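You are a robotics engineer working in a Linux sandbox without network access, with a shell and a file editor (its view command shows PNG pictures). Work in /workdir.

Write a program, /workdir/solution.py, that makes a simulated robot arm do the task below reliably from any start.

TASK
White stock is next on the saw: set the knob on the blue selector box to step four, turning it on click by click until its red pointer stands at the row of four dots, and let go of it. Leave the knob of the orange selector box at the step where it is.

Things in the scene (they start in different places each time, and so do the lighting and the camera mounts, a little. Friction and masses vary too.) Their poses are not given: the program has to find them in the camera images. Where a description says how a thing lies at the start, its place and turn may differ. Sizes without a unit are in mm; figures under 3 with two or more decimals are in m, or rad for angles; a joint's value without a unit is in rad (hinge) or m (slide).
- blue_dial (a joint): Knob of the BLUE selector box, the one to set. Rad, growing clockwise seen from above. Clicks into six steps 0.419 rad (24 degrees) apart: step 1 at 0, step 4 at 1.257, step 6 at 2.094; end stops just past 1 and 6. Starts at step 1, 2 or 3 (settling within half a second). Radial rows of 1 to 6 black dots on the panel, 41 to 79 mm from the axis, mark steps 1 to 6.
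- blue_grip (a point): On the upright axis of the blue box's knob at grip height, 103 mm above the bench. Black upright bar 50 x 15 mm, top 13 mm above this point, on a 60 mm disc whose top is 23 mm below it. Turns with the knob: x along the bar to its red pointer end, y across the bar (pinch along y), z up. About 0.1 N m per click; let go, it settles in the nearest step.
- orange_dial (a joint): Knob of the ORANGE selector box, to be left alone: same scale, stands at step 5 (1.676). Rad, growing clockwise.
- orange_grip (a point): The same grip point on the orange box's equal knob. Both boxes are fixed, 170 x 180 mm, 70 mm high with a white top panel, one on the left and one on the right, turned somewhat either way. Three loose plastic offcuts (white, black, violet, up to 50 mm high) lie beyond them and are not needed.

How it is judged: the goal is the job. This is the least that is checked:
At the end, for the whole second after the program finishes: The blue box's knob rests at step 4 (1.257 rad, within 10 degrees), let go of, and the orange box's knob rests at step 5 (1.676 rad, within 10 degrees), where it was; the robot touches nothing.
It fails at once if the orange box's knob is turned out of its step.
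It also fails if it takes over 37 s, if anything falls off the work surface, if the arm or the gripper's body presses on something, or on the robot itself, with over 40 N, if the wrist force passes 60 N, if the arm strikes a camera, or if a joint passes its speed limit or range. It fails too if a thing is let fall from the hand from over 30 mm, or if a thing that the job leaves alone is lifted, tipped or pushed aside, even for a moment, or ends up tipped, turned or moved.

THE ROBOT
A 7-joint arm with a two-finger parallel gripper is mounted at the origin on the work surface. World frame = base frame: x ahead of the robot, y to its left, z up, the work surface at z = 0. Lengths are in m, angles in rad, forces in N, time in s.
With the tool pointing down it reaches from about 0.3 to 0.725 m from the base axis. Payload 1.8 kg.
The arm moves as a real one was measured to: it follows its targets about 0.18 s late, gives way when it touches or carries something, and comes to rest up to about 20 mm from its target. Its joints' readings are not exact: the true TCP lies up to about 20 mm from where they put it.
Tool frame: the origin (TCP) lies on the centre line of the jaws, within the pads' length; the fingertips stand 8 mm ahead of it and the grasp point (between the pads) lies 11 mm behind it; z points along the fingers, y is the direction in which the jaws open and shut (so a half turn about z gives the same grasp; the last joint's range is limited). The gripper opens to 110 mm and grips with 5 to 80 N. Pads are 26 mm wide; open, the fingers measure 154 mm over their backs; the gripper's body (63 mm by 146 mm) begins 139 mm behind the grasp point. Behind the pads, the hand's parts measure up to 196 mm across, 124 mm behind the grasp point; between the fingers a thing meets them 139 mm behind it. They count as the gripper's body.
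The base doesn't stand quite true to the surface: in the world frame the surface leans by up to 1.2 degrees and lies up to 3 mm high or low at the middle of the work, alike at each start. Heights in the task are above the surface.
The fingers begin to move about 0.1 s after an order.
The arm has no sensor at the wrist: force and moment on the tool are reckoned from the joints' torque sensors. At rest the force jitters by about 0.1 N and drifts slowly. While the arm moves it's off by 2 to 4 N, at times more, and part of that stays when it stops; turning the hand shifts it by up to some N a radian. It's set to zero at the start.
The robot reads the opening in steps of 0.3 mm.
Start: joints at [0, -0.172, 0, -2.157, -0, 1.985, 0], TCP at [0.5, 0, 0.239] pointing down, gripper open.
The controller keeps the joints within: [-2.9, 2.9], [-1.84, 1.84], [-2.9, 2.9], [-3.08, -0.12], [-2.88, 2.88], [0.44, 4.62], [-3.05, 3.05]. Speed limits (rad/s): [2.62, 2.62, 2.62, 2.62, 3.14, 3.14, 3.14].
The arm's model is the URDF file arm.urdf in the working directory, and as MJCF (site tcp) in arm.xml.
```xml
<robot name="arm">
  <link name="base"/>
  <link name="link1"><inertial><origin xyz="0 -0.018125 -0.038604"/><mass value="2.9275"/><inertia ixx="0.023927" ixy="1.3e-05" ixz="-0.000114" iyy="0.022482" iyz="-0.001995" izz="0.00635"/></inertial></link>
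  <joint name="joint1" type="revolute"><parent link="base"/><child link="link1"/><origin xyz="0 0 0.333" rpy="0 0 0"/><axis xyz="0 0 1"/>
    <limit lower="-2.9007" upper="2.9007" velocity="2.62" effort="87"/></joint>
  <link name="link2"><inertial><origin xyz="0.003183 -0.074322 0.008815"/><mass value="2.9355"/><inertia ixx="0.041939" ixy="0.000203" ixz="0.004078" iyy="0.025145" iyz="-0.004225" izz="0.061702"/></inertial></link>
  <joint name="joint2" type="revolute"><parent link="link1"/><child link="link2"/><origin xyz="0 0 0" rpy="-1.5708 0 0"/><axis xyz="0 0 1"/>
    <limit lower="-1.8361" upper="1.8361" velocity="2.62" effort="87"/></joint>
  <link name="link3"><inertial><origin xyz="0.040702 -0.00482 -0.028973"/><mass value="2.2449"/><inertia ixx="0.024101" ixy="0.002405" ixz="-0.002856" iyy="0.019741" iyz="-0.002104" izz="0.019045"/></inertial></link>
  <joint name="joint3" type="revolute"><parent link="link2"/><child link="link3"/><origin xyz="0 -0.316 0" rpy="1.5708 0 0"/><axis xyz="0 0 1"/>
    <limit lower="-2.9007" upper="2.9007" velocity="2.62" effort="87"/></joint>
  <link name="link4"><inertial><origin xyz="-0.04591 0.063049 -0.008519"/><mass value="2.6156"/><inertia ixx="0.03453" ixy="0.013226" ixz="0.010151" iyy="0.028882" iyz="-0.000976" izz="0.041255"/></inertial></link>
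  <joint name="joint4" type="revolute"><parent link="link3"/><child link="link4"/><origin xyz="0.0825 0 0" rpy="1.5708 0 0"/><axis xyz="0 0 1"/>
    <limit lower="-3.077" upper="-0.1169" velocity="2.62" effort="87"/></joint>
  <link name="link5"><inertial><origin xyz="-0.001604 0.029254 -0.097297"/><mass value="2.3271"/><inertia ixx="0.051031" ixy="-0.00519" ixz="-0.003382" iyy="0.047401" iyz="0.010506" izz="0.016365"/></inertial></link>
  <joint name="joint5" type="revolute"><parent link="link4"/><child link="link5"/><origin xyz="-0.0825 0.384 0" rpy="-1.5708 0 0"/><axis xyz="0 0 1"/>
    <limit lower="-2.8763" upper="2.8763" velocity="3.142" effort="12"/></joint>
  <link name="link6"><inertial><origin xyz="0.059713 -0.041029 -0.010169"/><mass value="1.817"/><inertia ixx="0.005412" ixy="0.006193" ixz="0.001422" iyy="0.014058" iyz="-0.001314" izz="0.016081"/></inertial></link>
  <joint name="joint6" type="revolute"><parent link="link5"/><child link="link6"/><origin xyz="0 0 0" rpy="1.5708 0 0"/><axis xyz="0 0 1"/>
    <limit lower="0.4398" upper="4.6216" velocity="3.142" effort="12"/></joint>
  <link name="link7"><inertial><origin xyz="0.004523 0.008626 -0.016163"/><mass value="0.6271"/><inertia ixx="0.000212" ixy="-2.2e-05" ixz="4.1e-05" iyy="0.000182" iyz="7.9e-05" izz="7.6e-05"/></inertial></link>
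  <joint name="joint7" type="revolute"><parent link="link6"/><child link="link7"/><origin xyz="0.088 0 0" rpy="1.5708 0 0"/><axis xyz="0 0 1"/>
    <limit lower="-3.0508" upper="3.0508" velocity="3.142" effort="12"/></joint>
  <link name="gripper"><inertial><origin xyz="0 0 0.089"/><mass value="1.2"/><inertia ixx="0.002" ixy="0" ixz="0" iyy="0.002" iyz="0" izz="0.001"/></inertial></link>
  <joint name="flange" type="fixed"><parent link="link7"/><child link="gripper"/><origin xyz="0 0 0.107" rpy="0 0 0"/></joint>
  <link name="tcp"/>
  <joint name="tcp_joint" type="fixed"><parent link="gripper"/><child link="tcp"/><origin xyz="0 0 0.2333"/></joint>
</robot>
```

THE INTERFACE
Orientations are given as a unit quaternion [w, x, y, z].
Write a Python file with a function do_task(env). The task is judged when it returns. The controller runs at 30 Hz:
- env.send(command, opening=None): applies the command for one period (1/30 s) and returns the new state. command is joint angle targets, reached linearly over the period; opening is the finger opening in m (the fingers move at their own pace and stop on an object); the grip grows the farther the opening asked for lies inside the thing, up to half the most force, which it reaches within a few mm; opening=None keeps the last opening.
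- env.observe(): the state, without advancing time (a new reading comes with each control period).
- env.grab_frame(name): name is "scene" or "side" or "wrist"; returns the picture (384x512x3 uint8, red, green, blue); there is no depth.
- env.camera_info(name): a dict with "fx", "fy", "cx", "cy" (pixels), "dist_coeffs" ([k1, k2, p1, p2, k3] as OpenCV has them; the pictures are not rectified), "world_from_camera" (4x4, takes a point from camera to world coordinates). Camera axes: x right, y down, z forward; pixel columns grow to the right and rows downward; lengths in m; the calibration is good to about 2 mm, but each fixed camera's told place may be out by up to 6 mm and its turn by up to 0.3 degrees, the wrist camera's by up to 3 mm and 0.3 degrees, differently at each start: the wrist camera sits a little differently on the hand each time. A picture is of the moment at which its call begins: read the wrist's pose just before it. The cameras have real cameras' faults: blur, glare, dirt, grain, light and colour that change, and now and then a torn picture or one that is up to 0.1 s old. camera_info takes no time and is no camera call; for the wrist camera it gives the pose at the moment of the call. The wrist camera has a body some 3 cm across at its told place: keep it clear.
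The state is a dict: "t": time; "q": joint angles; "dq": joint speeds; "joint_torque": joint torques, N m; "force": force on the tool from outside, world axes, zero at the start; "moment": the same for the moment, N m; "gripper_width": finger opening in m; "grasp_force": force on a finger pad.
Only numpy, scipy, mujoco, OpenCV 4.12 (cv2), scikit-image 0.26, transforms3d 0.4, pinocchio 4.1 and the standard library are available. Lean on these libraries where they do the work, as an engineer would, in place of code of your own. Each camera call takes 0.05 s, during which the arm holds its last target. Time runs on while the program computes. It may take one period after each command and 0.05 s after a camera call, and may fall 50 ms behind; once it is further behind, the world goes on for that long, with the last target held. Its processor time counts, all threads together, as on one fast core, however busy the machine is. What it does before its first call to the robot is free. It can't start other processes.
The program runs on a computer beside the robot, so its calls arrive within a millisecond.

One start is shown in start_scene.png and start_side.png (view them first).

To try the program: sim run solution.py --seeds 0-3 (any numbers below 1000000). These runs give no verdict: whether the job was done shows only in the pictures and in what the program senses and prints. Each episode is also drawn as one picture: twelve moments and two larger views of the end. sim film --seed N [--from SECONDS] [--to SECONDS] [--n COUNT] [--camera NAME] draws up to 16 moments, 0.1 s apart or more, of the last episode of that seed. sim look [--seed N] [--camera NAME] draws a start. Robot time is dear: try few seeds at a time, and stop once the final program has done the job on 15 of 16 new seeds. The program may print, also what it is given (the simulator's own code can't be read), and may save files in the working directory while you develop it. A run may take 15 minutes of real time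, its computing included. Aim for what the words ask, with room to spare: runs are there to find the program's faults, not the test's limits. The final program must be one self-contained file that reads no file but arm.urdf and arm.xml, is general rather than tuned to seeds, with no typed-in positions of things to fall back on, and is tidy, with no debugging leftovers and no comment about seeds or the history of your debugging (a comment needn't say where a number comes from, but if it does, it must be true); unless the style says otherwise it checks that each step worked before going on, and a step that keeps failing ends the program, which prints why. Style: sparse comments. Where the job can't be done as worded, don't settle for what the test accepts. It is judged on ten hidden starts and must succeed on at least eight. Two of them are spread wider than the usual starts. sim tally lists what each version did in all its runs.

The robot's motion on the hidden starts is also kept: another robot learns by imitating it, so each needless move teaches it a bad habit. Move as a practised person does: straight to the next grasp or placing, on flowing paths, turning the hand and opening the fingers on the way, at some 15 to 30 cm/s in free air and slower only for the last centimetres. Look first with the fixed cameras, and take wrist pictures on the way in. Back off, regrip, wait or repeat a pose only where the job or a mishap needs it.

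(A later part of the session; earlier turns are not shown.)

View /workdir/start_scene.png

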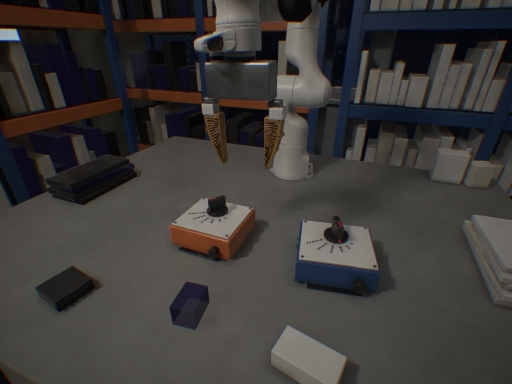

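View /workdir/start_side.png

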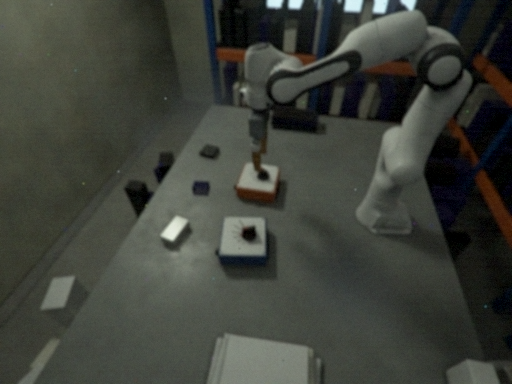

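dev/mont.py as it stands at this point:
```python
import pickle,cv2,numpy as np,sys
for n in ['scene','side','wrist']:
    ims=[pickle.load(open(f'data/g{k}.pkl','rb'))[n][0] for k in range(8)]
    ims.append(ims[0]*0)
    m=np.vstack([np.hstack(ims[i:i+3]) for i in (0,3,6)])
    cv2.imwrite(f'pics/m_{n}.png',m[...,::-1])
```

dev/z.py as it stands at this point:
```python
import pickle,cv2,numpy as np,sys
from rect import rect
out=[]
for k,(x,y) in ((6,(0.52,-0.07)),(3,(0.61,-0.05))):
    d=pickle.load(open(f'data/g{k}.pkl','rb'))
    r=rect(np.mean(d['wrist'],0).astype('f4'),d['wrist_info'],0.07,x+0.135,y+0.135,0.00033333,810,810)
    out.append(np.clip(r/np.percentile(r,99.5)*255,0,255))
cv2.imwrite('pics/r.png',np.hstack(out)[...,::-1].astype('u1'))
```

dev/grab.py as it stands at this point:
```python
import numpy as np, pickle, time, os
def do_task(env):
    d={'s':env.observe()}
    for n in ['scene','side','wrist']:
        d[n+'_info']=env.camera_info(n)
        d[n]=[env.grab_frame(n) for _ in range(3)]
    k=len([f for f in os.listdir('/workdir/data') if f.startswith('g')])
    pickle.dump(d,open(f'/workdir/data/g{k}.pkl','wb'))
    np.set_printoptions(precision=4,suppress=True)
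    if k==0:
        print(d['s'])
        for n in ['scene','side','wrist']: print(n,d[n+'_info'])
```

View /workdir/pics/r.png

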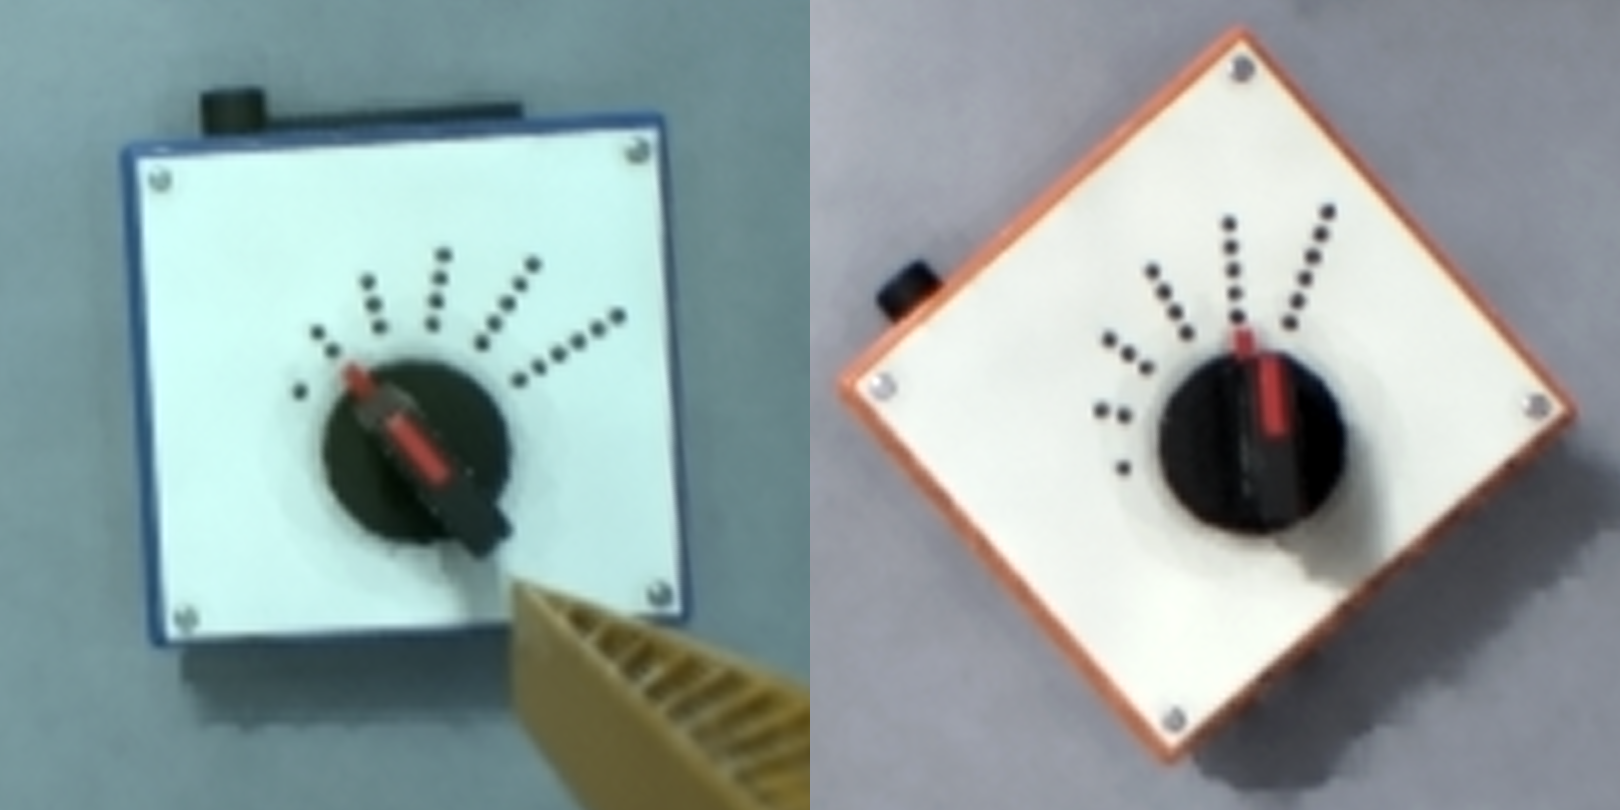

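```bash
cd /workdir; cat > dev/vision.py <<'E'
"""Set the blue selector box's knob to step four."""
from collections import deque, namedtuple

import cv2
import mujoco
import numpy as np
from scipy.spatial.transform import Rotation

cv2.setNumThreads(1)

GOAL_STEP = 4
CLICK = np.radians(24)
PANEL_Z = 0.070

# Box frame: origin on the knob's axis at panel height, x midway between rows 3 and 4.
PANEL_CENTRE = np.array([0.018, 0.0])
PANEL_HALF = np.array([0.081, 0.086])
BOX_HALF = np.array([0.085, 0.090])
DISC_RADIUS, DISC_TOP, GRIP_HEIGHT, BAR_TOP = 0.030, 0.010, 0.033, 0.046
BAR_WIDTH = 0.015
DOT_RADIUS = 0.0024

Box = namedtuple("Box", "pos yaw")


class Failure(Exception):
    pass


def step_angle(step):
    return (3.5 - step) * CLICK


def rot2(a):
    return np.array([[np.cos(a), -np.sin(a)], [np.sin(a), np.cos(a)]])


def rot_z(a):
    r = np.eye(3)
    r[:2, :2] = rot2(a)
    return r


DOTS = np.array([rot2(step_angle(s)) @ [0.041 + 0.0076 * k, 0]
                 for s in range(1, 7) for k in range(s)])


# ---------------------------------------------------------------- vision

def grid(low, high, res):
    axes = [np.arange(a, b + res / 2, res) for a, b in zip(low, high)]
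    return np.stack(np.meshgrid(*axes), -1)


def panel_template(yaw, res):
    p = grid((-0.105, -0.105), (0.105, 0.105), res) @ rot2(yaw)
    off = np.abs(p)
    img = np.full(p.shape[:2], 0.45, np.float32)
    img[(off < BOX_HALF + 0.004).all(-1)] = 0.2
    img[(off < PANEL_HALF).all(-1)] = 1.0
    img[np.linalg.norm(p + PANEL_CENTRE, axis=-1) < DISC_RADIUS] = 0.1
    return cv2.GaussianBlur(img, (0, 0), 0.8)


def dots_template(yaw, scale):
    p = grid(*DOT_WINDOW, DOT_RES)
    d = np.linalg.norm(p[:, :, None] - scale * DOTS @ rot2(yaw).T, axis=-1).min(-1)
    return np.exp(-0.5 * (d / 0.0024) ** 2).astype(np.float32)


PANEL_RES, DOT_RES = 0.005, 0.0016
DOT_WINDOW = np.array([[0.008, -0.088], [0.080, 0.056]])
PANEL_TEMPLATES = [(a, panel_template(a, PANEL_RES)) for a in np.radians(np.arange(-90, 91, 6))]
DOT_TEMPLATES = [(a, s, dots_template(a, s))
                 for a in np.radians(np.arange(-9, 10, 3)) for s in (0.92, 0.96, 1.0, 1.04, 1.08)]


class View:
    """One picture and the pose it was taken from."""

    def __init__(self, info, image):
        self.k = np.array([[info["fx"], 0, info["cx"]], [0, info["fy"], info["cy"]], [0, 0, 1]])
        pose = np.array(info["world_from_camera"])
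        self.rot, self.pos = pose[:3, :3], pose[:3, 3]
        dist = np.asarray(info["dist_coeffs"], float)
        if dist.any():
            image = cv2.undistort(image, self.k, dist)
        self.rgb = image.astype(np.float32)
        self.grey = cv2.cvtColor(self.rgb, cv2.COLOR_RGB2GRAY)

    def projection(self, box):
        return self.k @ self.rot.T @ np.c_[rot_z(box.yaw), box.pos - self.pos]

    def from_above(self, image, box, low, high, res):
        """The panel's plane between two corners in the box frame; columns x, rows y."""
        to_box = np.array([[res, 0, low[0]], [0, res, low[1]], [0, 0, 0], [0, 0, 1]])
        size = tuple(int(n) + 1 for n in np.round(np.subtract(high, low) / res))
        return cv2.warpPerspective(image, self.projection(box) @ to_box, size,
                                   flags=cv2.INTER_LINEAR | cv2.WARP_INVERSE_MAP,
                                   borderMode=cv2.BORDER_REPLICATE)

    def colours(self, box, points):
        """Colours at an (n, m, 3) array of box-frame points."""
        p = self.projection(box)
        uvw = points @ p[:, :3].T + p[:, 3]
        uv = (uvw[..., :2] / uvw[..., 2:]).astype(np.float32)
        return cv2.remap(self.rgb, uv, None, cv2.INTER_LINEAR, borderMode=cv2.BORDER_REPLICATE)

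    def white(self, box):
        p = grid((0.065, -0.03), (0.09, 0.07), 0.005)
        return np.median(self.colours(box, np.dstack([p, 0 * p[..., 0]])), axis=(0, 1)) + 1

    def spots(self, box, low, high, res):
        """How much darker than its surroundings each small spot of the panel is."""
        img = cv2.GaussianBlur(self.from_above(self.grey, box, low, high, res), (0, 0), 0.0008 / res)
        size = 2 * round(0.005 / res) + 1
        ground = cv2.morphologyEx(img, cv2.MORPH_CLOSE, np.ones((size, size), np.uint8))
        return (ground - img) / np.maximum(ground, 0.5 * np.percentile(ground[::4, ::4], 80) + 1)

    def corrected(self, box, shift, turn, scale):
        """The pose that explains dots seen shifted, turned and scaled from where box puts them."""
        seen = box.pos + rot_z(box.yaw) @ np.r_[shift, 0]
        return Box(self.pos + (seen - self.pos) / scale, box.yaw + turn)

    def fit_dots(self, box, reach=0.03):
        """Refine a box's pose from its dots; None if they are not clearly there."""
        img = self.spots(box, DOT_WINDOW[0] - reach, DOT_WINDOW[1] + reach, DOT_RES)
        best = (0.0,)
        for turn, scale, template in DOT_TEMPLATES:
            _, score, _, at = cv2.minMaxLoc(cv2.matchTemplate(img, template, cv2.TM_CCOEFF_NORMED))
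            best = max(best, (score, at, turn, scale))
        self.dbg = [round(best[0], 2)]
        if best[0] < 0.35:
            return None
        box = self.corrected(box, np.array(best[1]) * DOT_RES - reach, *best[2:])

        res, low = 0.0008, DOT_WINDOW[0]
        window = grid((-0.0036, -0.0036), (0.0036, 0.0036), 0.0006).reshape(-1, 2)
        window = window[np.linalg.norm(window, axis=1) < 0.0038]
        at = ((DOTS[:, None] + window - low) / res).astype(np.float32)
        for _ in range(4):
            patches = cv2.remap(self.spots(box, *DOT_WINDOW, res), at, None, cv2.INTER_LINEAR)
            peak = patches.max(1)
            clear = peak > max(0.4 * np.median(peak), 0.04)
            if clear.sum() < 12:
                return None
            weight = np.maximum(patches - 0.5 * peak[:, None], 0)[clear]
            seen = DOTS[clear] + weight @ window / weight.sum(1, keepdims=True)
            m, inliers = cv2.estimateAffinePartial2D(1000 * DOTS[clear], 1000 * seen,
                                                     ransacReprojThreshold=1.5)
            if m is None:
                return None
            box = self.corrected(box, m[:, 2] / 1000, np.arctan2(m[1, 0], m[0, 0]), np.hypot(*m[:, 0]))
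        self.dbg.append(int(inliers.sum()))
        return box if inliers.sum() >= 12 else None

    def blueness(self, box):
        """Blue against red on the box's rim and visible walls: above 0 blue, below 0 orange."""
        eye = rot_z(box.yaw).T @ (self.pos - box.pos)
        along, walls = np.linspace(-0.8, 0.8, 15), []
        for axis in (0, 1):
            for side in (-1, 1):
                xy = np.empty((len(along), 2))
                xy[:, axis], xy[:, 1 - axis] = side, along
                xy = PANEL_CENTRE + xy * BOX_HALF
                depths = (0.0, 0.01, 0.02, 0.03) if side * (eye[axis] - xy[0, axis]) > 0.08 else (0.0,)
                walls += [np.c_[xy, np.full(len(xy), -d)] for d in depths]
        c = self.colours(box, np.array(walls)) / self.white(box)
        return float(np.mean((c[..., 2] - c[..., 0]) / (c[..., 2] + c[..., 0] + 0.05)))

    def find_blue_box(self):
        low, high = np.array([0.15, -0.55]), np.array([0.90, 0.55])
        bench = Box(np.array([0, 0, PANEL_Z]), 0.0)
        img = self.from_above(cv2.blur(self.rgb.min(2), (2, 2)), bench, low, high, PANEL_RES)
        scores = np.array([cv2.matchTemplate(img, t, cv2.TM_CCOEFF_NORMED) for _, t in PANEL_TEMPLATES])
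        for _ in range(6):
            k, row, col = np.unravel_index(scores.argmax(), scores.shape)
            yaw = PANEL_TEMPLATES[k][0]
            centre = low + 0.105 + PANEL_RES * np.array([col, row])
            box = self.fit_dots(Box(np.r_[centre - rot2(yaw) @ PANEL_CENTRE, PANEL_Z], yaw))
            print('   cand', scores.max().round(2), centre, np.degrees(yaw).round(), self.dbg, box and round(self.blueness(box), 2))
            if box and self.blueness(box) > 0.08:
                return box
            turns = slice(None) if box else slice(max(k - 3, 0), k + 4)
            scores[turns, max(row - 12, 0):row + 13, max(col - 12, 0):col + 13] = -1
        return None

    def pointer(self, box):
        """The step, as a real number, at which the red marks stand; None if they are not seen."""
        steps = np.arange(0.4, 6.6, 0.04)
        marks = [(r, BAR_TOP) for r in np.linspace(0.012, 0.023, 5)]
        marks += [(r, DISC_TOP) for r in np.linspace(0.028, 0.034, 5)]
        r, z = np.array(marks).T
        a = step_angle(steps)[:, None]
        c = self.colours(box, np.dstack([r * np.cos(a), r * np.sin(a), z + 0 * a])) / self.white(box)
        red = (c[..., 0] - c[..., 1:].max(-1)).mean(1)
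        red -= np.percentile(red, 20)
        self.red = red.max()
        if red.max() < 0.04:
            return None
        weight = np.maximum(red - 0.6 * red.max(), 0)
        return float(weight @ steps / weight.sum())
E
cat > dev/tv.py <<'E'
import pickle,time,numpy as np,cv2
from vision import *
np.set_printoptions(precision=4,suppress=True)
for k in range(8):
    d=pickle.load(open(f'data/g{k}.pkl','rb'))
    print('seed',k)
    for n in ('scene','wrist'):
        t=time.time();v=View(d[n+'_info'],d[n][0]);b=v.find_blue_box();t=time.time()-t
        if b:
            t1=time.time();v.fit_dots(b);t1=time.time()-t1
            print(n,b.pos,np.degrees(b.yaw).round(1),v.pointer(b),v.red,round(t,3),round(t1,3))
        else: print(n,None)
E
python dev/tv.py
```

```text
seed 0
   cand 0.76 [0.555 0.2  ] 6.0 [0.81, 21] -0.24
   cand 0.58 [ 0.61 -0.23] -18.0 [0.68, 18] 0.19
scene [ 0.5914 -0.2312  0.069 ] -18.9 1.9612997663285556 0.26111454 0.39 0.155
   cand 0.82 [0.57 0.19] 6.0 [0.78, 21] -0.16
   cand 0.75 [ 0.63  -0.255] -18.0 [0.81, 20] 0.23
wrist [ 0.6099 -0.2365  0.0876] -18.5 1.8416970018593297 0.3350085 0.372 0.16
seed 1
   cand 0.75 [ 0.645 -0.18 ] 12.0 [0.91, 21] 0.19
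scene [ 0.6156 -0.1971  0.0609] 7.8 1.0352963237849868 0.3743909 0.198 0.177
   cand 0.85 [0.565 0.18 ] -24.0 [0.82, 21] -0.19
   cand 0.8 [ 0.65 -0.21] 6.0 [0.78, 21] 0.32
wrist [ 0.6275 -0.2018  0.0895] 7.9 0.9167684550716829 0.4601252 0.379 0.182
seed 2
   cand 0.84 [0.57  0.285] 18.0 [0.88, 21] -0.3
   cand 0.75 [ 0.525 -0.21 ] -6.0 [0.83, 17] 0.1
scene [ 0.4826 -0.2289  0.0529] -9.0 2.9049356678072082 0.1693584 0.597 0.249
   cand 0.82 [0.575 0.27 ] 18.0 [0.9, 20] -0.06
   cand 0.82 [ 0.525 -0.245] -12.0 [0.89, 21] 0.2
wrist [ 0.51   -0.2284  0.0883] -10.2 2.796964462360223 0.2578707 0.562 0.187
seed 3
   cand 0.76 [ 0.6  -0.03] 42.0 [0.87, 20] -0.25
   cand 0.71 [0.49  0.325] 12.0 [0.88, 20] 0.07
   cand 0.47 [0.48 0.43] -90.0 [0.12] None
   cand 0.46 [0.535 0.23 ] 30.0 [0.14] None
   cand 0.46 [0.49 0.43] -6.0 [0.18] None
   cand 0.42 [ 0.68 -0.1 ] 54.0 [0.23] None
scene None
   cand 0.85 [ 0.61 -0.05] 42.0 [0.89, 21] -0.09
   cand 0.79 [0.495 0.315] 12.0 [0.89, 20] 0.38
wrist [0.4751 0.3157 0.062 ] 15.6 1.8908143168100198 0.14618751 0.38 0.161
seed 4
   cand 0.73 [0.545 0.25 ] 24.0 [0.83, 21] 0.12
scene [0.5271 0.242  0.0695] 21.7 2.1219504615338636 0.080800325 0.193 0.159
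   cand 0.83 [0.56 0.24] 24.0 [0.85, 21] 0.23
wrist [0.5434 0.2348 0.0626] 21.9 1.0645740094366185 0.22010098 0.203 0.159
seed 5
   cand 0.8 [0.635 0.21 ] 0.0 [0.82, 21] 0.16
scene [0.6144 0.2104 0.0665] 2.2 2.9288613780387838 0.3954379 0.194 0.16
   cand 0.84 [0.65 0.2 ] 6.0 [0.91, 20] 0.24
wrist [0.6305 0.2006 0.0697] 2.7 2.421822534668209 0.19535045 0.212 0.187
seed 6
   cand 0.82 [ 0.515 -0.055] 0.0 [0.85, 20] 0.2
scene [ 0.4912 -0.0577  0.0684] 3.0 2.0524391761834155 0.3662244 0.215 0.182
   cand 0.86 [ 0.525 -0.075] 6.0 [0.9, 21] 0.1
wrist [ 0.5074 -0.07    0.0813] 3.1 1.9244864543103501 0.37441516 0.214 0.16
seed 7
   cand 0.73 [0.45  0.235] -18.0 [0.7, 14] -0.24
   cand 0.64 [ 0.6  -0.19] -24.0 [0.9, 21] 0.13
scene [ 0.5807 -0.1872  0.0686] -23.6 2.6635348215713006 0.18577555 0.352 0.157
   cand 0.86 [ 0.61 -0.22] -24.0 [0.89, 20] 0.14
wrist [ 0.5909 -0.1976  0.0881] -23.7 3.4263820265246987 0.22637993 0.189 0.162
```

```bash
cd /workdir; cat > dev/vision.py <<'E'
"""Set the blue selector box's knob to step four."""
from collections import deque, namedtuple

import cv2
import mujoco
import numpy as np
from numpy.lib.stride_tricks import sliding_window_view
from scipy.optimize import least_squares
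from scipy.spatial.transform import Rotation

cv2.setNumThreads(1)

GOAL_STEP = 4
CLICK = np.radians(24)
PANEL_Z = 0.070

# Box frame: origin on the knob's axis at panel height, x midway between rows 3 and 4, z up.
PANEL_CENTRE = np.array([0.018, 0.0])
PANEL_HALF = np.array([0.081, 0.086])
BOX_HALF = np.array([0.085, 0.090])
DISC_RADIUS, DISC_TOP, GRIP_HEIGHT, BAR_TOP = 0.030, 0.010, 0.033, 0.046
BAR_WIDTH = 0.015

Pose = namedtuple("Pose", "pos rot")


class Failure(Exception):
    pass


def step_angle(step):
    return (3.5 - step) * CLICK


def turn(rotvec):
    return cv2.Rodrigues(np.array(rotvec, float))[0]


def rot_z(angle):
    return turn([0, 0, angle])


def flat(xy, z=0.0):
    return np.concatenate([xy, np.full(xy.shape[:-1] + (1,), z)], -1)


def grid(low, high, res):
    return np.stack(np.meshgrid(*[np.arange(a, b + res / 2, res) for a, b in zip(low, high)]), -1)


def panel_template(yaw):
    p = grid([-TEMPLATE_HALF] * 2, [TEMPLATE_HALF] * 2, PANEL_RES) @ rot_z(yaw)[:2, :2]
    img = np.full(p.shape[:2], 0.45, np.float32)
    img[(np.abs(p) < BOX_HALF + 0.004).all(-1)] = 0.2
    img[(np.abs(p) < PANEL_HALF).all(-1)] = 1.0
    img[np.linalg.norm(p + PANEL_CENTRE, axis=-1) < DISC_RADIUS] = 0.1
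    return cv2.GaussianBlur(img, (0, 0), 0.8)


PANEL_RES, TEMPLATE_HALF = 0.005, 0.11
PANEL_TEMPLATES = [(a, panel_template(a)) for a in np.radians(np.arange(-90, 91, 6))]

DOTS = np.array([rot_z(step_angle(s))[:2, 0] * (0.041 + 0.0076 * k)
                 for s in range(1, 7) for k in range(s)])
DOT_RES, DOT_WINDOW = 0.0015, np.array([[0.006, -0.090], [0.081, 0.060]])
DOT_GUESSES = [(a, s) for a in np.radians(np.arange(-8, 9, 2)) for s in np.arange(0.91, 1.1, 0.03)]
DOT_CELLS = np.array([(s * DOTS @ rot_z(-a)[:2, :2] - DOT_WINDOW[0]) / DOT_RES
                      for a, s in DOT_GUESSES]).round().astype(int)
DOT_PATCH = grid([-0.0036] * 2, [0.0036] * 2, 0.0006).reshape(-1, 2)
DOT_PATCH = DOT_PATCH[np.linalg.norm(DOT_PATCH, axis=1) < 0.0038]

EDGE_NORMALS = np.repeat([[1, 0], [0, 1], [-1, 0], [0, -1]], 9, axis=0)
EDGE_UNITS = EDGE_NORMALS + np.tile(np.linspace(-0.75, 0.75, 9), 4)[:, None] * EDGE_NORMALS[:, ::-1]
EDGES = PANEL_CENTRE + EDGE_UNITS * PANEL_HALF


class View:
    """One picture and the pose it was taken from."""

    def __init__(self, info, image):
        self.k = np.array([[info["fx"], 0, info["cx"]], [0, info["fy"], info["cy"]], [0, 0, 1]])
        pose = np.array(info["world_from_camera"])
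        self.rot, self.pos = pose[:3, :3], pose[:3, 3]
        if np.any(info["dist_coeffs"]):
            image = cv2.undistort(image, self.k, np.asarray(info["dist_coeffs"], float))
        self.rgb = image.astype(np.float32)
        self.grey = cv2.cvtColor(self.rgb, cv2.COLOR_RGB2GRAY)

    def sample(self, image, box, points):
        """The image's values at an (n, m, 3) array of box-frame points."""
        to_pixels = self.k @ self.rot.T @ np.c_[box.rot, box.pos - self.pos]
        uv = cv2.perspectiveTransform(points.astype(np.float32), to_pixels)
        return cv2.remap(image, uv, None, cv2.INTER_LINEAR, borderMode=cv2.BORDER_REPLICATE)

    def from_above(self, image, box, low, high, res):
        return self.sample(image, box, flat(grid(low, high, res)))

    def white(self, box):
        patch = self.from_above(self.rgb, box, (0.065, -0.03), (0.09, 0.07), 0.005)
        return np.median(patch, axis=(0, 1)) + 1

    def spots(self, box, low, high, res):
        """How much darker than its surroundings each small spot of the panel is."""
        img = cv2.GaussianBlur(self.from_above(self.grey, box, low, high, res), (0, 0), 0.0008 / res)
        size = 2 * round(0.005 / res) + 1
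        ground = cv2.morphologyEx(img, cv2.MORPH_CLOSE, np.ones((size, size), np.uint8))
        return (ground - img) / np.maximum(ground, 0.5 * np.percentile(ground[::4, ::4], 80) + 1)

    def match_dots(self, box, reach=0.03):
        """Shift, turn and raise a box to where the pattern of dots matches best."""
        img = self.spots(box, DOT_WINDOW[0] - reach, DOT_WINDOW[1] + reach, DOT_RES)
        img = np.sqrt(img + 0.02)
        img -= cv2.blur(img, (7, 7))
        shifted = sliding_window_view(img, [2 * round(reach / DOT_RES) + 1] * 2)
        scores = np.array([shifted[c[:, 1], c[:, 0]].sum(0) for c in DOT_CELLS])
        k, row, col = np.unravel_index(scores.argmax(), scores.shape)
        angle, scale = DOT_GUESSES[k]
        seen = box.pos + box.rot[:, :2] @ (np.array([col, row]) * DOT_RES - reach)
        return Pose(self.pos + (seen - self.pos) / scale, box.rot @ rot_z(angle))

    def measure_dots(self, box):
        res = 0.001
        at = ((DOTS[:, None] + DOT_PATCH - DOT_WINDOW[0]) / res).astype(np.float32)
        patches = cv2.remap(self.spots(box, *DOT_WINDOW, res), at, None, cv2.INTER_LINEAR)
        peak = patches.max(1, keepdims=True)
        weight = np.maximum(patches - 0.5 * peak, 1e-9)
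        clear = peak[:, 0] > max(0.4 * np.median(peak), 0.04)
        return DOTS + weight @ DOT_PATCH / weight.sum(1, keepdims=True), clear

    def measure_edges(self, box, reach):
        out = np.linspace(-reach, reach, 41)
        lines = flat(EDGES[:, None] + out[:, None] * EDGE_NORMALS[:, None])
        profile = cv2.blur(self.sample(self.grey, box, lines), (3, 1))
        white = self.white(box)[1]
        drop = -np.gradient(profile, axis=1) * (profile > 0.4 * white)
        near = np.abs(out - out[drop.argmax(1), None]) < 0.002
        weight = np.maximum(drop - 0.4 * drop.max(1, keepdims=True), 0) * near + 1e-9
        clear = (drop * near).sum(1) > 0.12 * white
        return EDGES + (weight @ out / weight.sum(1))[:, None] * EDGE_NORMALS, clear

    def fit_box(self, box):
        """Refine a box's pose from its dots and panel edges; None if they are not clearly there."""
        box = self.match_dots(box)
        for reach in (0.010, 0.005, 0.004):
            dots, good_dots = self.measure_dots(box)
            edges, good_edges = self.measure_edges(box, reach)
            rays = flat(np.r_[dots, edges]) @ box.rot.T + box.pos - self.pos

            def moved(x):
                return Pose(box.pos + x[:3], turn(x[3:6]) @ box.rot)

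            def misfits(pose, bloom):
                eye, ray = (self.pos - pose.pos) @ pose.rot, rays @ pose.rot
                xy = eye[:2] - eye[2] * ray[:, :2] / ray[:, 2:]
                return ((xy[:len(DOTS)] - DOTS)[good_dots],
                        ((xy[len(DOTS):] - EDGES) * EDGE_NORMALS).sum(1)[good_edges] - bloom)

            def residuals(x):
                pose = moved(x)
                on_dots, on_edges = misfits(pose, x[6])
                return np.r_[on_dots.ravel() / 0.0006, on_edges / 0.001, pose.rot[:2, 2] / 0.06, x[6] / 0.001]

            x = least_squares(residuals, np.zeros(7), loss="cauchy", x_scale=[0.002] * 3 + [0.02] * 3 + [0.001],
                              max_nfev=6, ftol=1e-2).x
            box = moved(x)
        on_dots, on_edges = misfits(box, x[6])
        self.dbg = (on_dots, on_edges, good_dots, good_edges, x[6])
        sure = (np.linalg.norm(on_dots, axis=1) < 0.0015).sum() >= 12 and (np.abs(on_edges) < 0.0015).sum() >= 16
        return box if sure and box.rot[2, 2] > 0.99 else None

    def blueness(self, box):
        """Blue against red on the box's rim and visible walls: above 0 blue, below 0 orange."""
        rim = PANEL_CENTRE + EDGE_UNITS * BOX_HALF
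        eye = (self.pos - box.pos) @ box.rot
        facing = rim[((eye[:2] - rim) * EDGE_NORMALS).sum(1) > 0.08]
        points = np.vstack([flat(rim)] + [flat(facing, -depth) for depth in (0.01, 0.02, 0.03)])
        red, _, blue = (self.sample(self.rgb, box, points[None])[0] / self.white(box)).T
        return np.mean((blue - red) / (blue + red + 0.05))

    def find_blue_box(self):
        low, high = np.array([0.15, -0.58]), np.array([0.90, 0.58])
        bench = Pose(np.array([0, 0, PANEL_Z]), np.eye(3))
        img = self.from_above(cv2.blur(np.minimum.reduce(cv2.split(self.rgb)), (3, 3)), bench, low, high, PANEL_RES)
        scores = np.array([cv2.matchTemplate(img, t, cv2.TM_CCOEFF_NORMED) for _, t in PANEL_TEMPLATES])
        for _ in range(6):
            k, row, col = np.unravel_index(scores.argmax(), scores.shape)
            rot = rot_z(PANEL_TEMPLATES[k][0])
            centre = low + TEMPLATE_HALF + PANEL_RES * np.array([col, row])
            box = self.fit_box(Pose(flat(centre - rot[:2, :2] @ PANEL_CENTRE, PANEL_Z), rot))
            if box and self.blueness(box) > 0.03:
                return box
            turns = slice(None) if box else slice(max(k - 3, 0), k + 4)
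            scores[turns, max(row - 12, 0):row + 13, max(col - 12, 0):col + 13] = -1
        return None

    def pointer(self, box):
        """The step, as a real number, at which the red marks stand; None if they are not seen."""
        steps = np.arange(0.4, 6.6, 0.04)
        marks = [(r, BAR_TOP) for r in np.linspace(0.012, 0.023, 5)]
        marks += [(r, DISC_TOP) for r in np.linspace(0.028, 0.034, 5)]
        r, z = np.array(marks).T
        a = step_angle(steps)[:, None]
        c = self.sample(self.rgb, box, np.dstack([r * np.cos(a), r * np.sin(a), z + 0 * a])) / self.white(box)
        red = (c[..., 0] - c[..., 1:].max(-1)).mean(1)
        red -= np.percentile(red, 20)
        self.red = red.max()
        if red.max() < 0.04:
            return None
        weight = np.maximum(red - 0.6 * red.max(), 0)
        return weight @ steps / weight.sum()
E
cat > dev/tv.py <<'E'
import pickle,time,numpy as np,cv2
from vision import *
np.set_printoptions(precision=4,suppress=True,linewidth=200)
E=[];tiles=[]
for k in range(8):
    d=pickle.load(open(f'data/g{k}.pkl','rb'))
    print('seed',k)
    for n in ('scene','wrist'):
        t=time.time();v=View(d[n+'_info'],d[n][0]);b=v.find_blue_box();t=time.time()-t
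        if b:
            t1=time.time();v.fit_box(b);t1=time.time()-t1
            od,oe,gd,ge,bl=v.dbg
            e=np.full(36,np.nan);e[ge]=oe+bl
            print(n,b.pos,np.degrees(Rotation.from_matrix(b.rot).as_euler('xyz')).round(1),np.round([v.pointer(b) or 0,v.red,v.blueness(b),t,t1],3),(np.linalg.norm(od,axis=1)<.0015).sum(),(abs(oe)<.0015).sum(),(np.nanmedian(e.reshape(4,9),1)*1000).round(1))
            for z in (0.01,0.046):
                im=v.sample(v.rgb,b,flat(grid((-.05,-.05),(.0495,.0495),.0005),z))/v.white(b)*230
                im=np.clip(im,0,255).astype('u1')
                for r in (20,40,60,80): cv2.circle(im,(100,100),r,(0,255,0),1)
                tiles.append(im)
        else: print(n,None); tiles+=[np.zeros((200,200,3),'u1')]*2
cv2.imwrite('pics/r.png',np.vstack([np.hstack(tiles[i:i+8]) for i in range(0,32,8)])[...,::-1])
E
python dev/tv.py
```

View /workdir/pics/r.png

```text
seed 0
scene [ 0.5814 -0.2437  0.0581] [ -1.2  -0.3 -18.9] [1.961 0.248 0.181 0.126 0.029] 19 25 [2.3 1.6 0.9 0.3]
wrist [ 0.6118 -0.242   0.0775] [ -1.6  -2.8 -19. ] [2.07  0.287 0.241 0.094 0.029] 21 32 [-0.3 -0.5 -1.7 -2. ]
seed 1
scene [ 0.6158 -0.1968  0.0606] [ 0.1 -0.4  7.6] [1.024 0.374 0.196 0.056 0.026] 21 21 [ 1.4 -0.4 -2.2 -1.7]
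wrist [ 0.6301 -0.2073  0.0775] [-2.3 -2.8  7.8] [1.115 0.402 0.353 0.099 0.03 ] 21 31 [-0.1 -0.5 -1.8 -1.3]
seed 2
scene [ 0.4985 -0.2145  0.0638] [  0.7  -0.4 -10.5] [2.893 0.173 0.107 0.115 0.03 ] 17 18 [ 1.4  2.  -3.  -1.1]
wrist [ 0.5103 -0.2257  0.0909] [  0.7  -2.  -10. ] [2.819 0.268 0.2   0.1   0.036] 21 27 [-1.4 -1.3  nan -1.8]
seed 3
scene [0.4643 0.3198 0.0669] [-1.7  2.8 17.4] [2.186 0.132 0.08  0.1   0.031] 19 24 [-0.1 -0.9  nan -0.9]
wrist [0.4756 0.3161 0.0604] [-1.1 -2.3 14.8] [1.893 0.167 0.376 0.097 0.029] 19 33 [ 0.6 -1.4 -1.3 -0.8]
seed 4
scene [0.526  0.2409 0.0682] [-1.2  0.2 22.9] [2.061 0.08  0.117 0.056 0.024] 20 18 [ 1.  -0.8 -1.7  0.8]
wrist [0.5436 0.2355 0.0599] [-0.8 -2.5 21.4] [1.352 0.2   0.231 0.056 0.029] 21 34 [-0.2 -1.7 -1.4 -0.7]
seed 5
scene [0.6137 0.2102 0.0654] [-0.5 -0.3  2.5] [2.942 0.394 0.163 0.066 0.039] 21 26 [ 1.7 -1.8 -2.  -1.9]
wrist [0.6312 0.2015 0.0659] [-1.  -3.   2.1] [2.707 0.235 0.241 0.061 0.039] 20 33 [-0.5 -1.2 -2.  -1.4]
seed 6
scene [ 0.4908 -0.058   0.0678] [-0.3 -0.1  3. ] [2.054 0.361 0.204 0.062 0.03 ] 19 25 [ 2.1 -1.4 -2.6 -2.1]
wrist [ 0.5073 -0.071   0.0743] [-2.1 -4.5  3.4] [2.141 0.362 0.127 0.058 0.029] 21 25 [ 0.7 -1.4 -1.9 -1.8]
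seed 7
scene [ 0.5755 -0.1926  0.0636] [ -0.5   0.1 -23.5] [2.686 0.173 0.124 0.092 0.035] 21 18 [ 1.3  0.8 -2.2 -0.7]
wrist [ 0.5921 -0.2012  0.0799] [ -1.3  -2.7 -24.1] [3.436 0.237 0.156 0.062 0.029] 20 35 [-0.7 -1.1 -2.3 -1.8]
/workdir/dev/tv.py:14: RuntimeWarning: All-NaN slice encountered
  print(n,b.pos,np.degrees(Rotation.from_matrix(b.rot).as_euler('xyz')).round(1),np.round([v.pointer(b) or 0,v.red,v.blueness(b),t,t1],3),(np.linalg.norm(od,axis=1)<.0015).sum(),(abs(oe)<.0015).sum(),(np.nanmedian(e.reshape(4,9),1)*1000).round(1))
```

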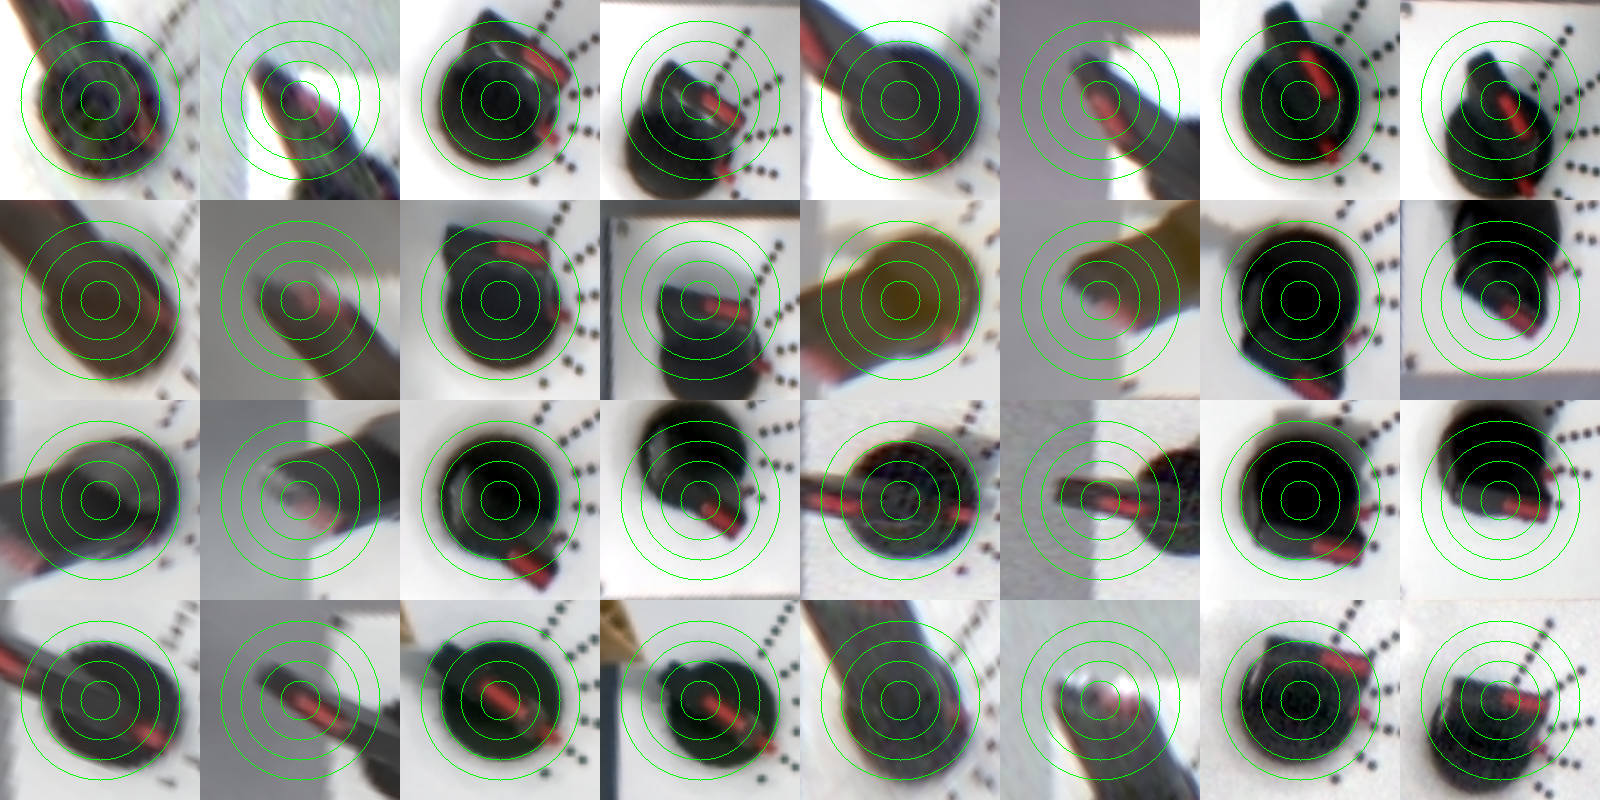

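```bash
cd /workdir; python - <<'E'
s=open('dev/vision.py').read()
i=s.index('    def pointer')
s=s[:i]+'''    def pointer(self, box):
        """The step, as a real number, at which the red marks stand; None if they are not seen."""
        steps = np.arange(0.4, 6.6, 0.05)
        a = step_angle(steps)[:, None]
        white = self.white(box)

        def redness(radii, z, aside=0.0):
            xy = np.dstack([radii * np.cos(a) - aside * np.sin(a), radii * np.sin(a) + aside * np.cos(a)])
            c = self.sample(self.rgb, box, flat(xy, z)) / white
            return np.sqrt(np.maximum(c[..., 0] - c[..., 1:].max(-1), 0)).mean(1)

        stripe = np.max([redness(np.linspace(0.002, 0.023, 8), BAR_TOP, aside)
                         for aside in (-0.002, 0.0, 0.002)], axis=0)
        score = stripe + 0.5 * redness(np.linspace(0.027, 0.034, 4), DISC_TOP)
        score -= score.min()
        self.red = score.max()
        if score.max() < 0.1:
            return None
        weight = np.maximum(score - 0.7 * score.max(), 0) * (np.abs(steps - steps[score.argmax()]) < 0.7)
        return weight @ steps / weight.sum()
'''
s=s.replace('[0.018, 0.0]','[0.019, 0.0]').replace('[0.081, 0.086]','[0.080, 0.085]')
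open('dev/vision.py','w').write(s)
E
python dev/tv.py 2>/dev/null
cat > dev/motion.py <<'E'


PERIOD, LAG = 1 / 30, 0.18
DOWN = np.diag([1.0, -1.0, -1.0])
TCP_HEIGHT = 0.027
CLEAR = 0.045
OPENING = 0.055


def ease(x):
    x = np.clip(x, 0, 1)
    return x ** 3 * (10 - 15 * x + 6 * x * x)


def rotvec(rot):
    return cv2.Rodrigues(rot)[0].ravel()


def blend(a, b, share):
    return Pose(a.pos + share * (b.pos - a.pos), turn(share * rotvec(b.rot @ a.rot.T)) @ a.rot)


class Arm:
    def __init__(self, env):
        self.env = env
        self.model = mujoco.MjModel.from_xml_path("arm.xml")
        self.data = mujoco.MjData(self.model)
        self.state = env.observe()
        self.rest = np.array(self.state["q"])
        self.q = self.rest.copy()
        self.trim = np.zeros(7)
        self.past = deque([self.q] * 6, maxlen=6)

    @property
    def t(self):
        return self.state["t"]

    def fk(self, q):
        self.data.qpos[:] = q
        mujoco.mj_kinematics(self.model, self.data)
        return Pose(self.data.site_xpos[0].copy(), self.data.site_xmat[0].reshape(3, 3).copy())

    def tool(self):
        return self.fk(self.state["q"])

    def ik(self, goal):
        q, jac = self.q.copy(), np.zeros((6, 7))
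        for _ in range(3):
            now = self.fk(q)
            mujoco.mj_comPos(self.model, self.data)
            mujoco.mj_jacSite(self.model, self.data, jac[:3], jac[3:], 0)
            error = np.r_[goal.pos - now.pos, rotvec(goal.rot @ now.rot.T)]
            free = [0, 1, 3, 4, 5, 6]
            j = jac[:, free]
            q[free] += np.linalg.solve(j.T @ j + 1e-4 * np.eye(6), j.T @ error)
        return q

    def step(self, goal, opening=None, gain=0.0):
        self.q = self.ik(goal)
        self.trim += gain * PERIOD * (self.past[0] - self.state["q"])
        self.past.append(self.q)
        self.env.note = (self.q.copy(), self.trim.copy())
        self.state = self.env.send(self.q + self.trim, opening)

    def look(self, name):
        view = View(self.env.camera_info(name), self.env.grab_frame(name))
        self.state = self.env.observe()
        return view


def grasp_pose(box, step, above=0.0):
    return Pose(box.pos + box.rot[:, 2] * (TCP_HEIGHT + above), box.rot @ rot_z(step_angle(step)) @ DOWN)


def do_task(env):
    arm = Arm(env)
    box = arm.look("scene").find_blue_box()
    v = arm.look("wrist")
    box = v.fit_box(box) or box
    step = round(v.pointer(box))
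    start = arm.tool()
    T = 1.8
    def see():
        v = arm.look("wrist"); b = v.fit_box(box)
        print(round(arm.t,2), b and (b.pos.round(4), np.degrees(rotvec(b.rot)).round(1), round(v.pointer(b),2)))
        return b or box
    t0 = arm.t; n = 0; aim = box
    while arm.t - t0 < T + 2.5:
        t = arm.t - t0
        aim = blend(aim, box, 0.2)
        goal = grasp_pose(aim, step, CLEAR * (1 - ease((t - T) / 1.0)))
        arm.step(blend(start, goal, ease(t / T)), 0.11 + (OPENING - 0.11) * ease(t / T), gain=2.0 * (t > T))
        n += 1
        if n % 8 == 0 and t > 0.8: box = see()
    for _ in range(25): arm.step(goal, 0.005)
    see()
    t0 = arm.t
    while arm.t - t0 < 3:
        arm.step(grasp_pose(aim, step + (4 - step) * ease((arm.t - t0) / 2)))
    see()
    for _ in range(15): arm.step(grasp_pose(aim, 4), OPENING)
    see()
    for i in range(40): arm.step(grasp_pose(aim, 4, 0.06 * ease(i / 25)))
    see()
E
cat > dev/rec.py <<'E'


import pickle as _p, os as _o
class _Rec:
    def __init__(s,e): s.e=e; s.log=[]; s.pics=[]; s.note=None
    def observe(s): return s.e.observe()
    def camera_info(s,n): s.info=s.e.camera_info(n); return s.info
    def grab_frame(s,n):
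        st=s.e.observe(); im=s.e.grab_frame(n); s.pics.append((n,st,s.info,im)); return im
    def send(s,c,opening=None):
        st=s.e.send(c,opening); s.log.append((np.array(c),opening,st,s.note)); return st
_do=do_task
def do_task(env):
    r=_Rec(env)
    try: _do(r)
    finally:
        k=len([f for f in _o.listdir('/workdir/data') if f.startswith('r')])
        _p.dump((r.log,r.pics),open(f'/workdir/data/r{k}.pkl','wb')); print('rec',k)
E
cat dev/vision.py dev/motion.py dev/rec.py > dev/try.py; sim run dev/try.py --seeds 1-1; sim run dev/try.py --seeds 4-4
```

```text
seed 0
scene [ 0.5825 -0.2422  0.0596] [ -1.1  -0.1 -18.8] [1.963 0.535 0.187 0.21  0.059] 19 27 [ 2.3  2.1  1.5 -0.2]
wrist [ 0.611  -0.2395  0.0813] [ -1.1  -2.4 -18.8] [1.982 0.734 0.242 0.165 0.059] 21 34 [-0.6  0.1 -1.1 -1.5]
seed 1
scene [ 0.6178 -0.1946  0.0628] [ 0.3 -0.   7.4] [1.03  0.672 0.204 0.1   0.033] 21 28 [ 0.8  0.5 -1.7 -0.9]
wrist [ 0.6292 -0.2052  0.0816] [-1.7 -1.9  7.8] [1.001 0.88  0.347 0.172 0.048] 21 36 [-0.4  0.1 -1.1 -0.9]
seed 2
scene [ 0.497  -0.2159  0.0625] [  0.4  -0.7 -10.4] [2.878 0.387 0.109 0.172 0.068] 17 24 [2.3 2.5 1.3 0.1]
wrist [ 0.5095 -0.2341  0.0778] [ -2.  -3. -10.] [2.965 0.578 0.203 0.198 0.038] 21 32 [ 0.3  0.4 -0.8 -0.6]
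seed 3
scene [0.4636 0.3201 0.0662] [-1.3  2.3 17. ] [2.248 0.411 0.081 0.17  0.035] 19 24 [ 0.5 -0.3  nan -0.1]
wrist [0.4758 0.314  0.063 ] [-1.4 -1.9 15.1] [2.044 0.487 0.373 0.154 0.024] 20 36 [ 0.6 -0.4 -0.4  0.3]
seed 4
scene [0.5263 0.2414 0.0688] [-0.6  0.4 22.2] [2.136 0.319 0.126 0.108 0.043] 21 21 [ 0.9  0.1 -0.9  1.8]
wrist [0.5434 0.2338 0.0631] [-1.3 -1.6 21.7] [0.921 0.552 0.229 0.097 0.041] 21 35 [-0.1 -0.6 -0.3  0.2]
seed 5
scene [0.613  0.2101 0.065 ] [-0.5  0.1  2.5] [2.97  0.719 0.185 0.113 0.059] 21 27 [ 1.3 -0.7 -0.9 -0.8]
wrist [0.6305 0.2005 0.0684] [-1.4 -2.2  2.3] [3.018 0.608 0.235 0.11  0.033] 20 35 [-0.2 -0.5 -0.8 -0.5]
seed 6
scene [ 0.4898 -0.0585  0.0672] [-0.4  0.4  2.7] [2.026 0.751 0.211 0.061 0.033] 19 24 [ 2.8 -0.4 -1.1 -1.2]
wrist [ 0.5073 -0.0708  0.0756] [-1.7 -3.4  3.4] [2.028 0.787 0.124 0.1   0.043] 21 34 [ 0.4 -0.7 -0.7 -0.8]
seed 7
scene [ 0.5674 -0.2011  0.0556] [ -1.3  -0.3 -23.4] [2.722 0.34  0.123 0.178 0.06 ] 21 22 [ 2.   1.6  0.9 -1.5]
wrist [ 0.5915 -0.1993  0.0836] [ -0.7  -2.  -23.9] [2.929 0.608 0.153 0.122 0.06 ] 20 36 [-0.6 -0.4 -1.2 -1.2]
seed 1: ran (11.58 s)
  peaks (forces smoothed over 0.04 s; joint_speed as a share of its limit): {'wrist_N': 5.52, 'joint_speed': 0.5}
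  printed:
    1.22 (array([ 0.6252, -0.196 ,  0.1013]), array([ 0.7, -0.1,  7.7]), np.float64(0.93))
    1.53 (array([ 0.6243, -0.209 ,  0.0707]), array([ 0.1, -1.6,  6.3]), np.float64(0.99))
    1.85 (array([ 0.624 , -0.208 ,  0.0759]), array([-2.1, -2.5,  7.8]), np.float64(1.0))
    2.17 (array([ 0.6239, -0.2076,  0.0758]), array([-2. , -2.2,  8.1]), np.float64(0.97))
    2.48 (array([ 0.6237, -0.2073,  0.0767]), array([-2.1, -2.4,  8.1]), np.float64(1.01))
    2.8 (array([ 0.6238, -0.2065,  0.0767]), array([-2.1, -2.2,  8.1]), np.float64(0.99))
    3.12 (array([ 0.6239, -0.2059,  0.0761]), array([-1.9, -2. ,  8.1]), np.float64(0.98))
    3.43 (array([ 0.6238, -0.2059,  0.0763]), array([-1.8, -2.1,  8.2]), np.float64(0.98))
    3.75 (array([ 0.6239, -0.2059,  0.0762]), array([-1.9, -2.1,  8.2]), np.float64(0.97))
    4.07 (array([ 0.6239, -0.2059,  0.0763]), array([-1.9, -2.1,  8.2]), np.float64(0.97))
    4.38 (array([ 0.6238, -0.2059,  0.0762]), array([-1.9, -2.1,  8.2]), np.float64(0.97))
    5.3 (array([ 0.6239, -0.2059,  0.0764]), array([-2. , -1.9,  8.1]), np.float64(0.96))
    8.35 (array([ 0.6233, -0.203 ,  0.0771]), array([-1.6, -1.9,  8. ]), np.float64(3.88))
    8.9 (array([ 0.6232, -0.2027,  0.077 ]), array([-1.6, -2.2,  7.9]), np.float64(4.0))
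    10.28 (array([ 0.6236, -0.2049,  0.0766]), array([-1.3, -2.4,  7.9]), np.float64(3.98))
    rec 0
seed 1 drawn, picture: /workdir/pics/film_9_1.png
1 run
seed 4: ran (11.58 s)
  peaks (forces smoothed over 0.04 s; joint_speed as a share of its limit): {'wrist_N': 7.33, 'joint_speed': 0.25}
  printed:
    1.22 (array([0.5452, 0.2353, 0.0669]), array([ 2.7, -0.4, 23.1]), np.float64(1.07))
    1.53 (array([0.5449, 0.2382, 0.072 ]), array([ 0.4, -4.2, 22. ]), np.float64(1.99))
    1.85 (array([0.5451, 0.2394, 0.0726]), array([-0.2, -3.2, 21.9]), np.float64(2.01))
    2.17 (array([0.5454, 0.2398, 0.0727]), array([-0. , -3.1, 22. ]), np.float64(1.99))
    2.48 (array([0.5458, 0.2398, 0.0712]), array([-0.4, -3.3, 22. ]), np.float64(2.0))
    2.8 (array([0.5446, 0.2404, 0.0719]), array([-0.5, -3. , 22. ]), np.float64(2.0))
    3.12 (array([0.5442, 0.2406, 0.0714]), array([-0.4, -3. , 22.1]), np.float64(2.0))
    3.43 (array([0.5442, 0.2406, 0.0712]), array([-0.4, -3.1, 22.1]), np.float64(1.99))
    3.75 (array([0.5442, 0.2406, 0.0717]), array([-0.1, -2.7, 22.1]), np.float64(1.99))
    4.07 (array([0.5442, 0.2406, 0.0714]), array([-0.2, -2.7, 22.1]), np.float64(1.99))
    4.38 (array([0.5442, 0.2406, 0.0716]), array([-0.3, -2.8, 22.1]), np.float64(1.99))
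    5.3 (array([0.5442, 0.2408, 0.0727]), array([-0. , -3. , 22.1]), np.float64(1.97))
    8.35 (array([0.5433, 0.2406, 0.0725]), array([-0.5, -2.6, 22. ]), np.float64(3.92))
    8.9 (array([0.5431, 0.2406, 0.0724]), array([-0.6, -2.7, 22. ]), np.float64(4.0))
    10.28 (array([0.545 , 0.2392, 0.0717]), array([-0.6, -3.5, 21.8]), np.float64(4.0))
    rec 1
seed 4 drawn, picture: /workdir/pics/film_10_4.png
1 run
```

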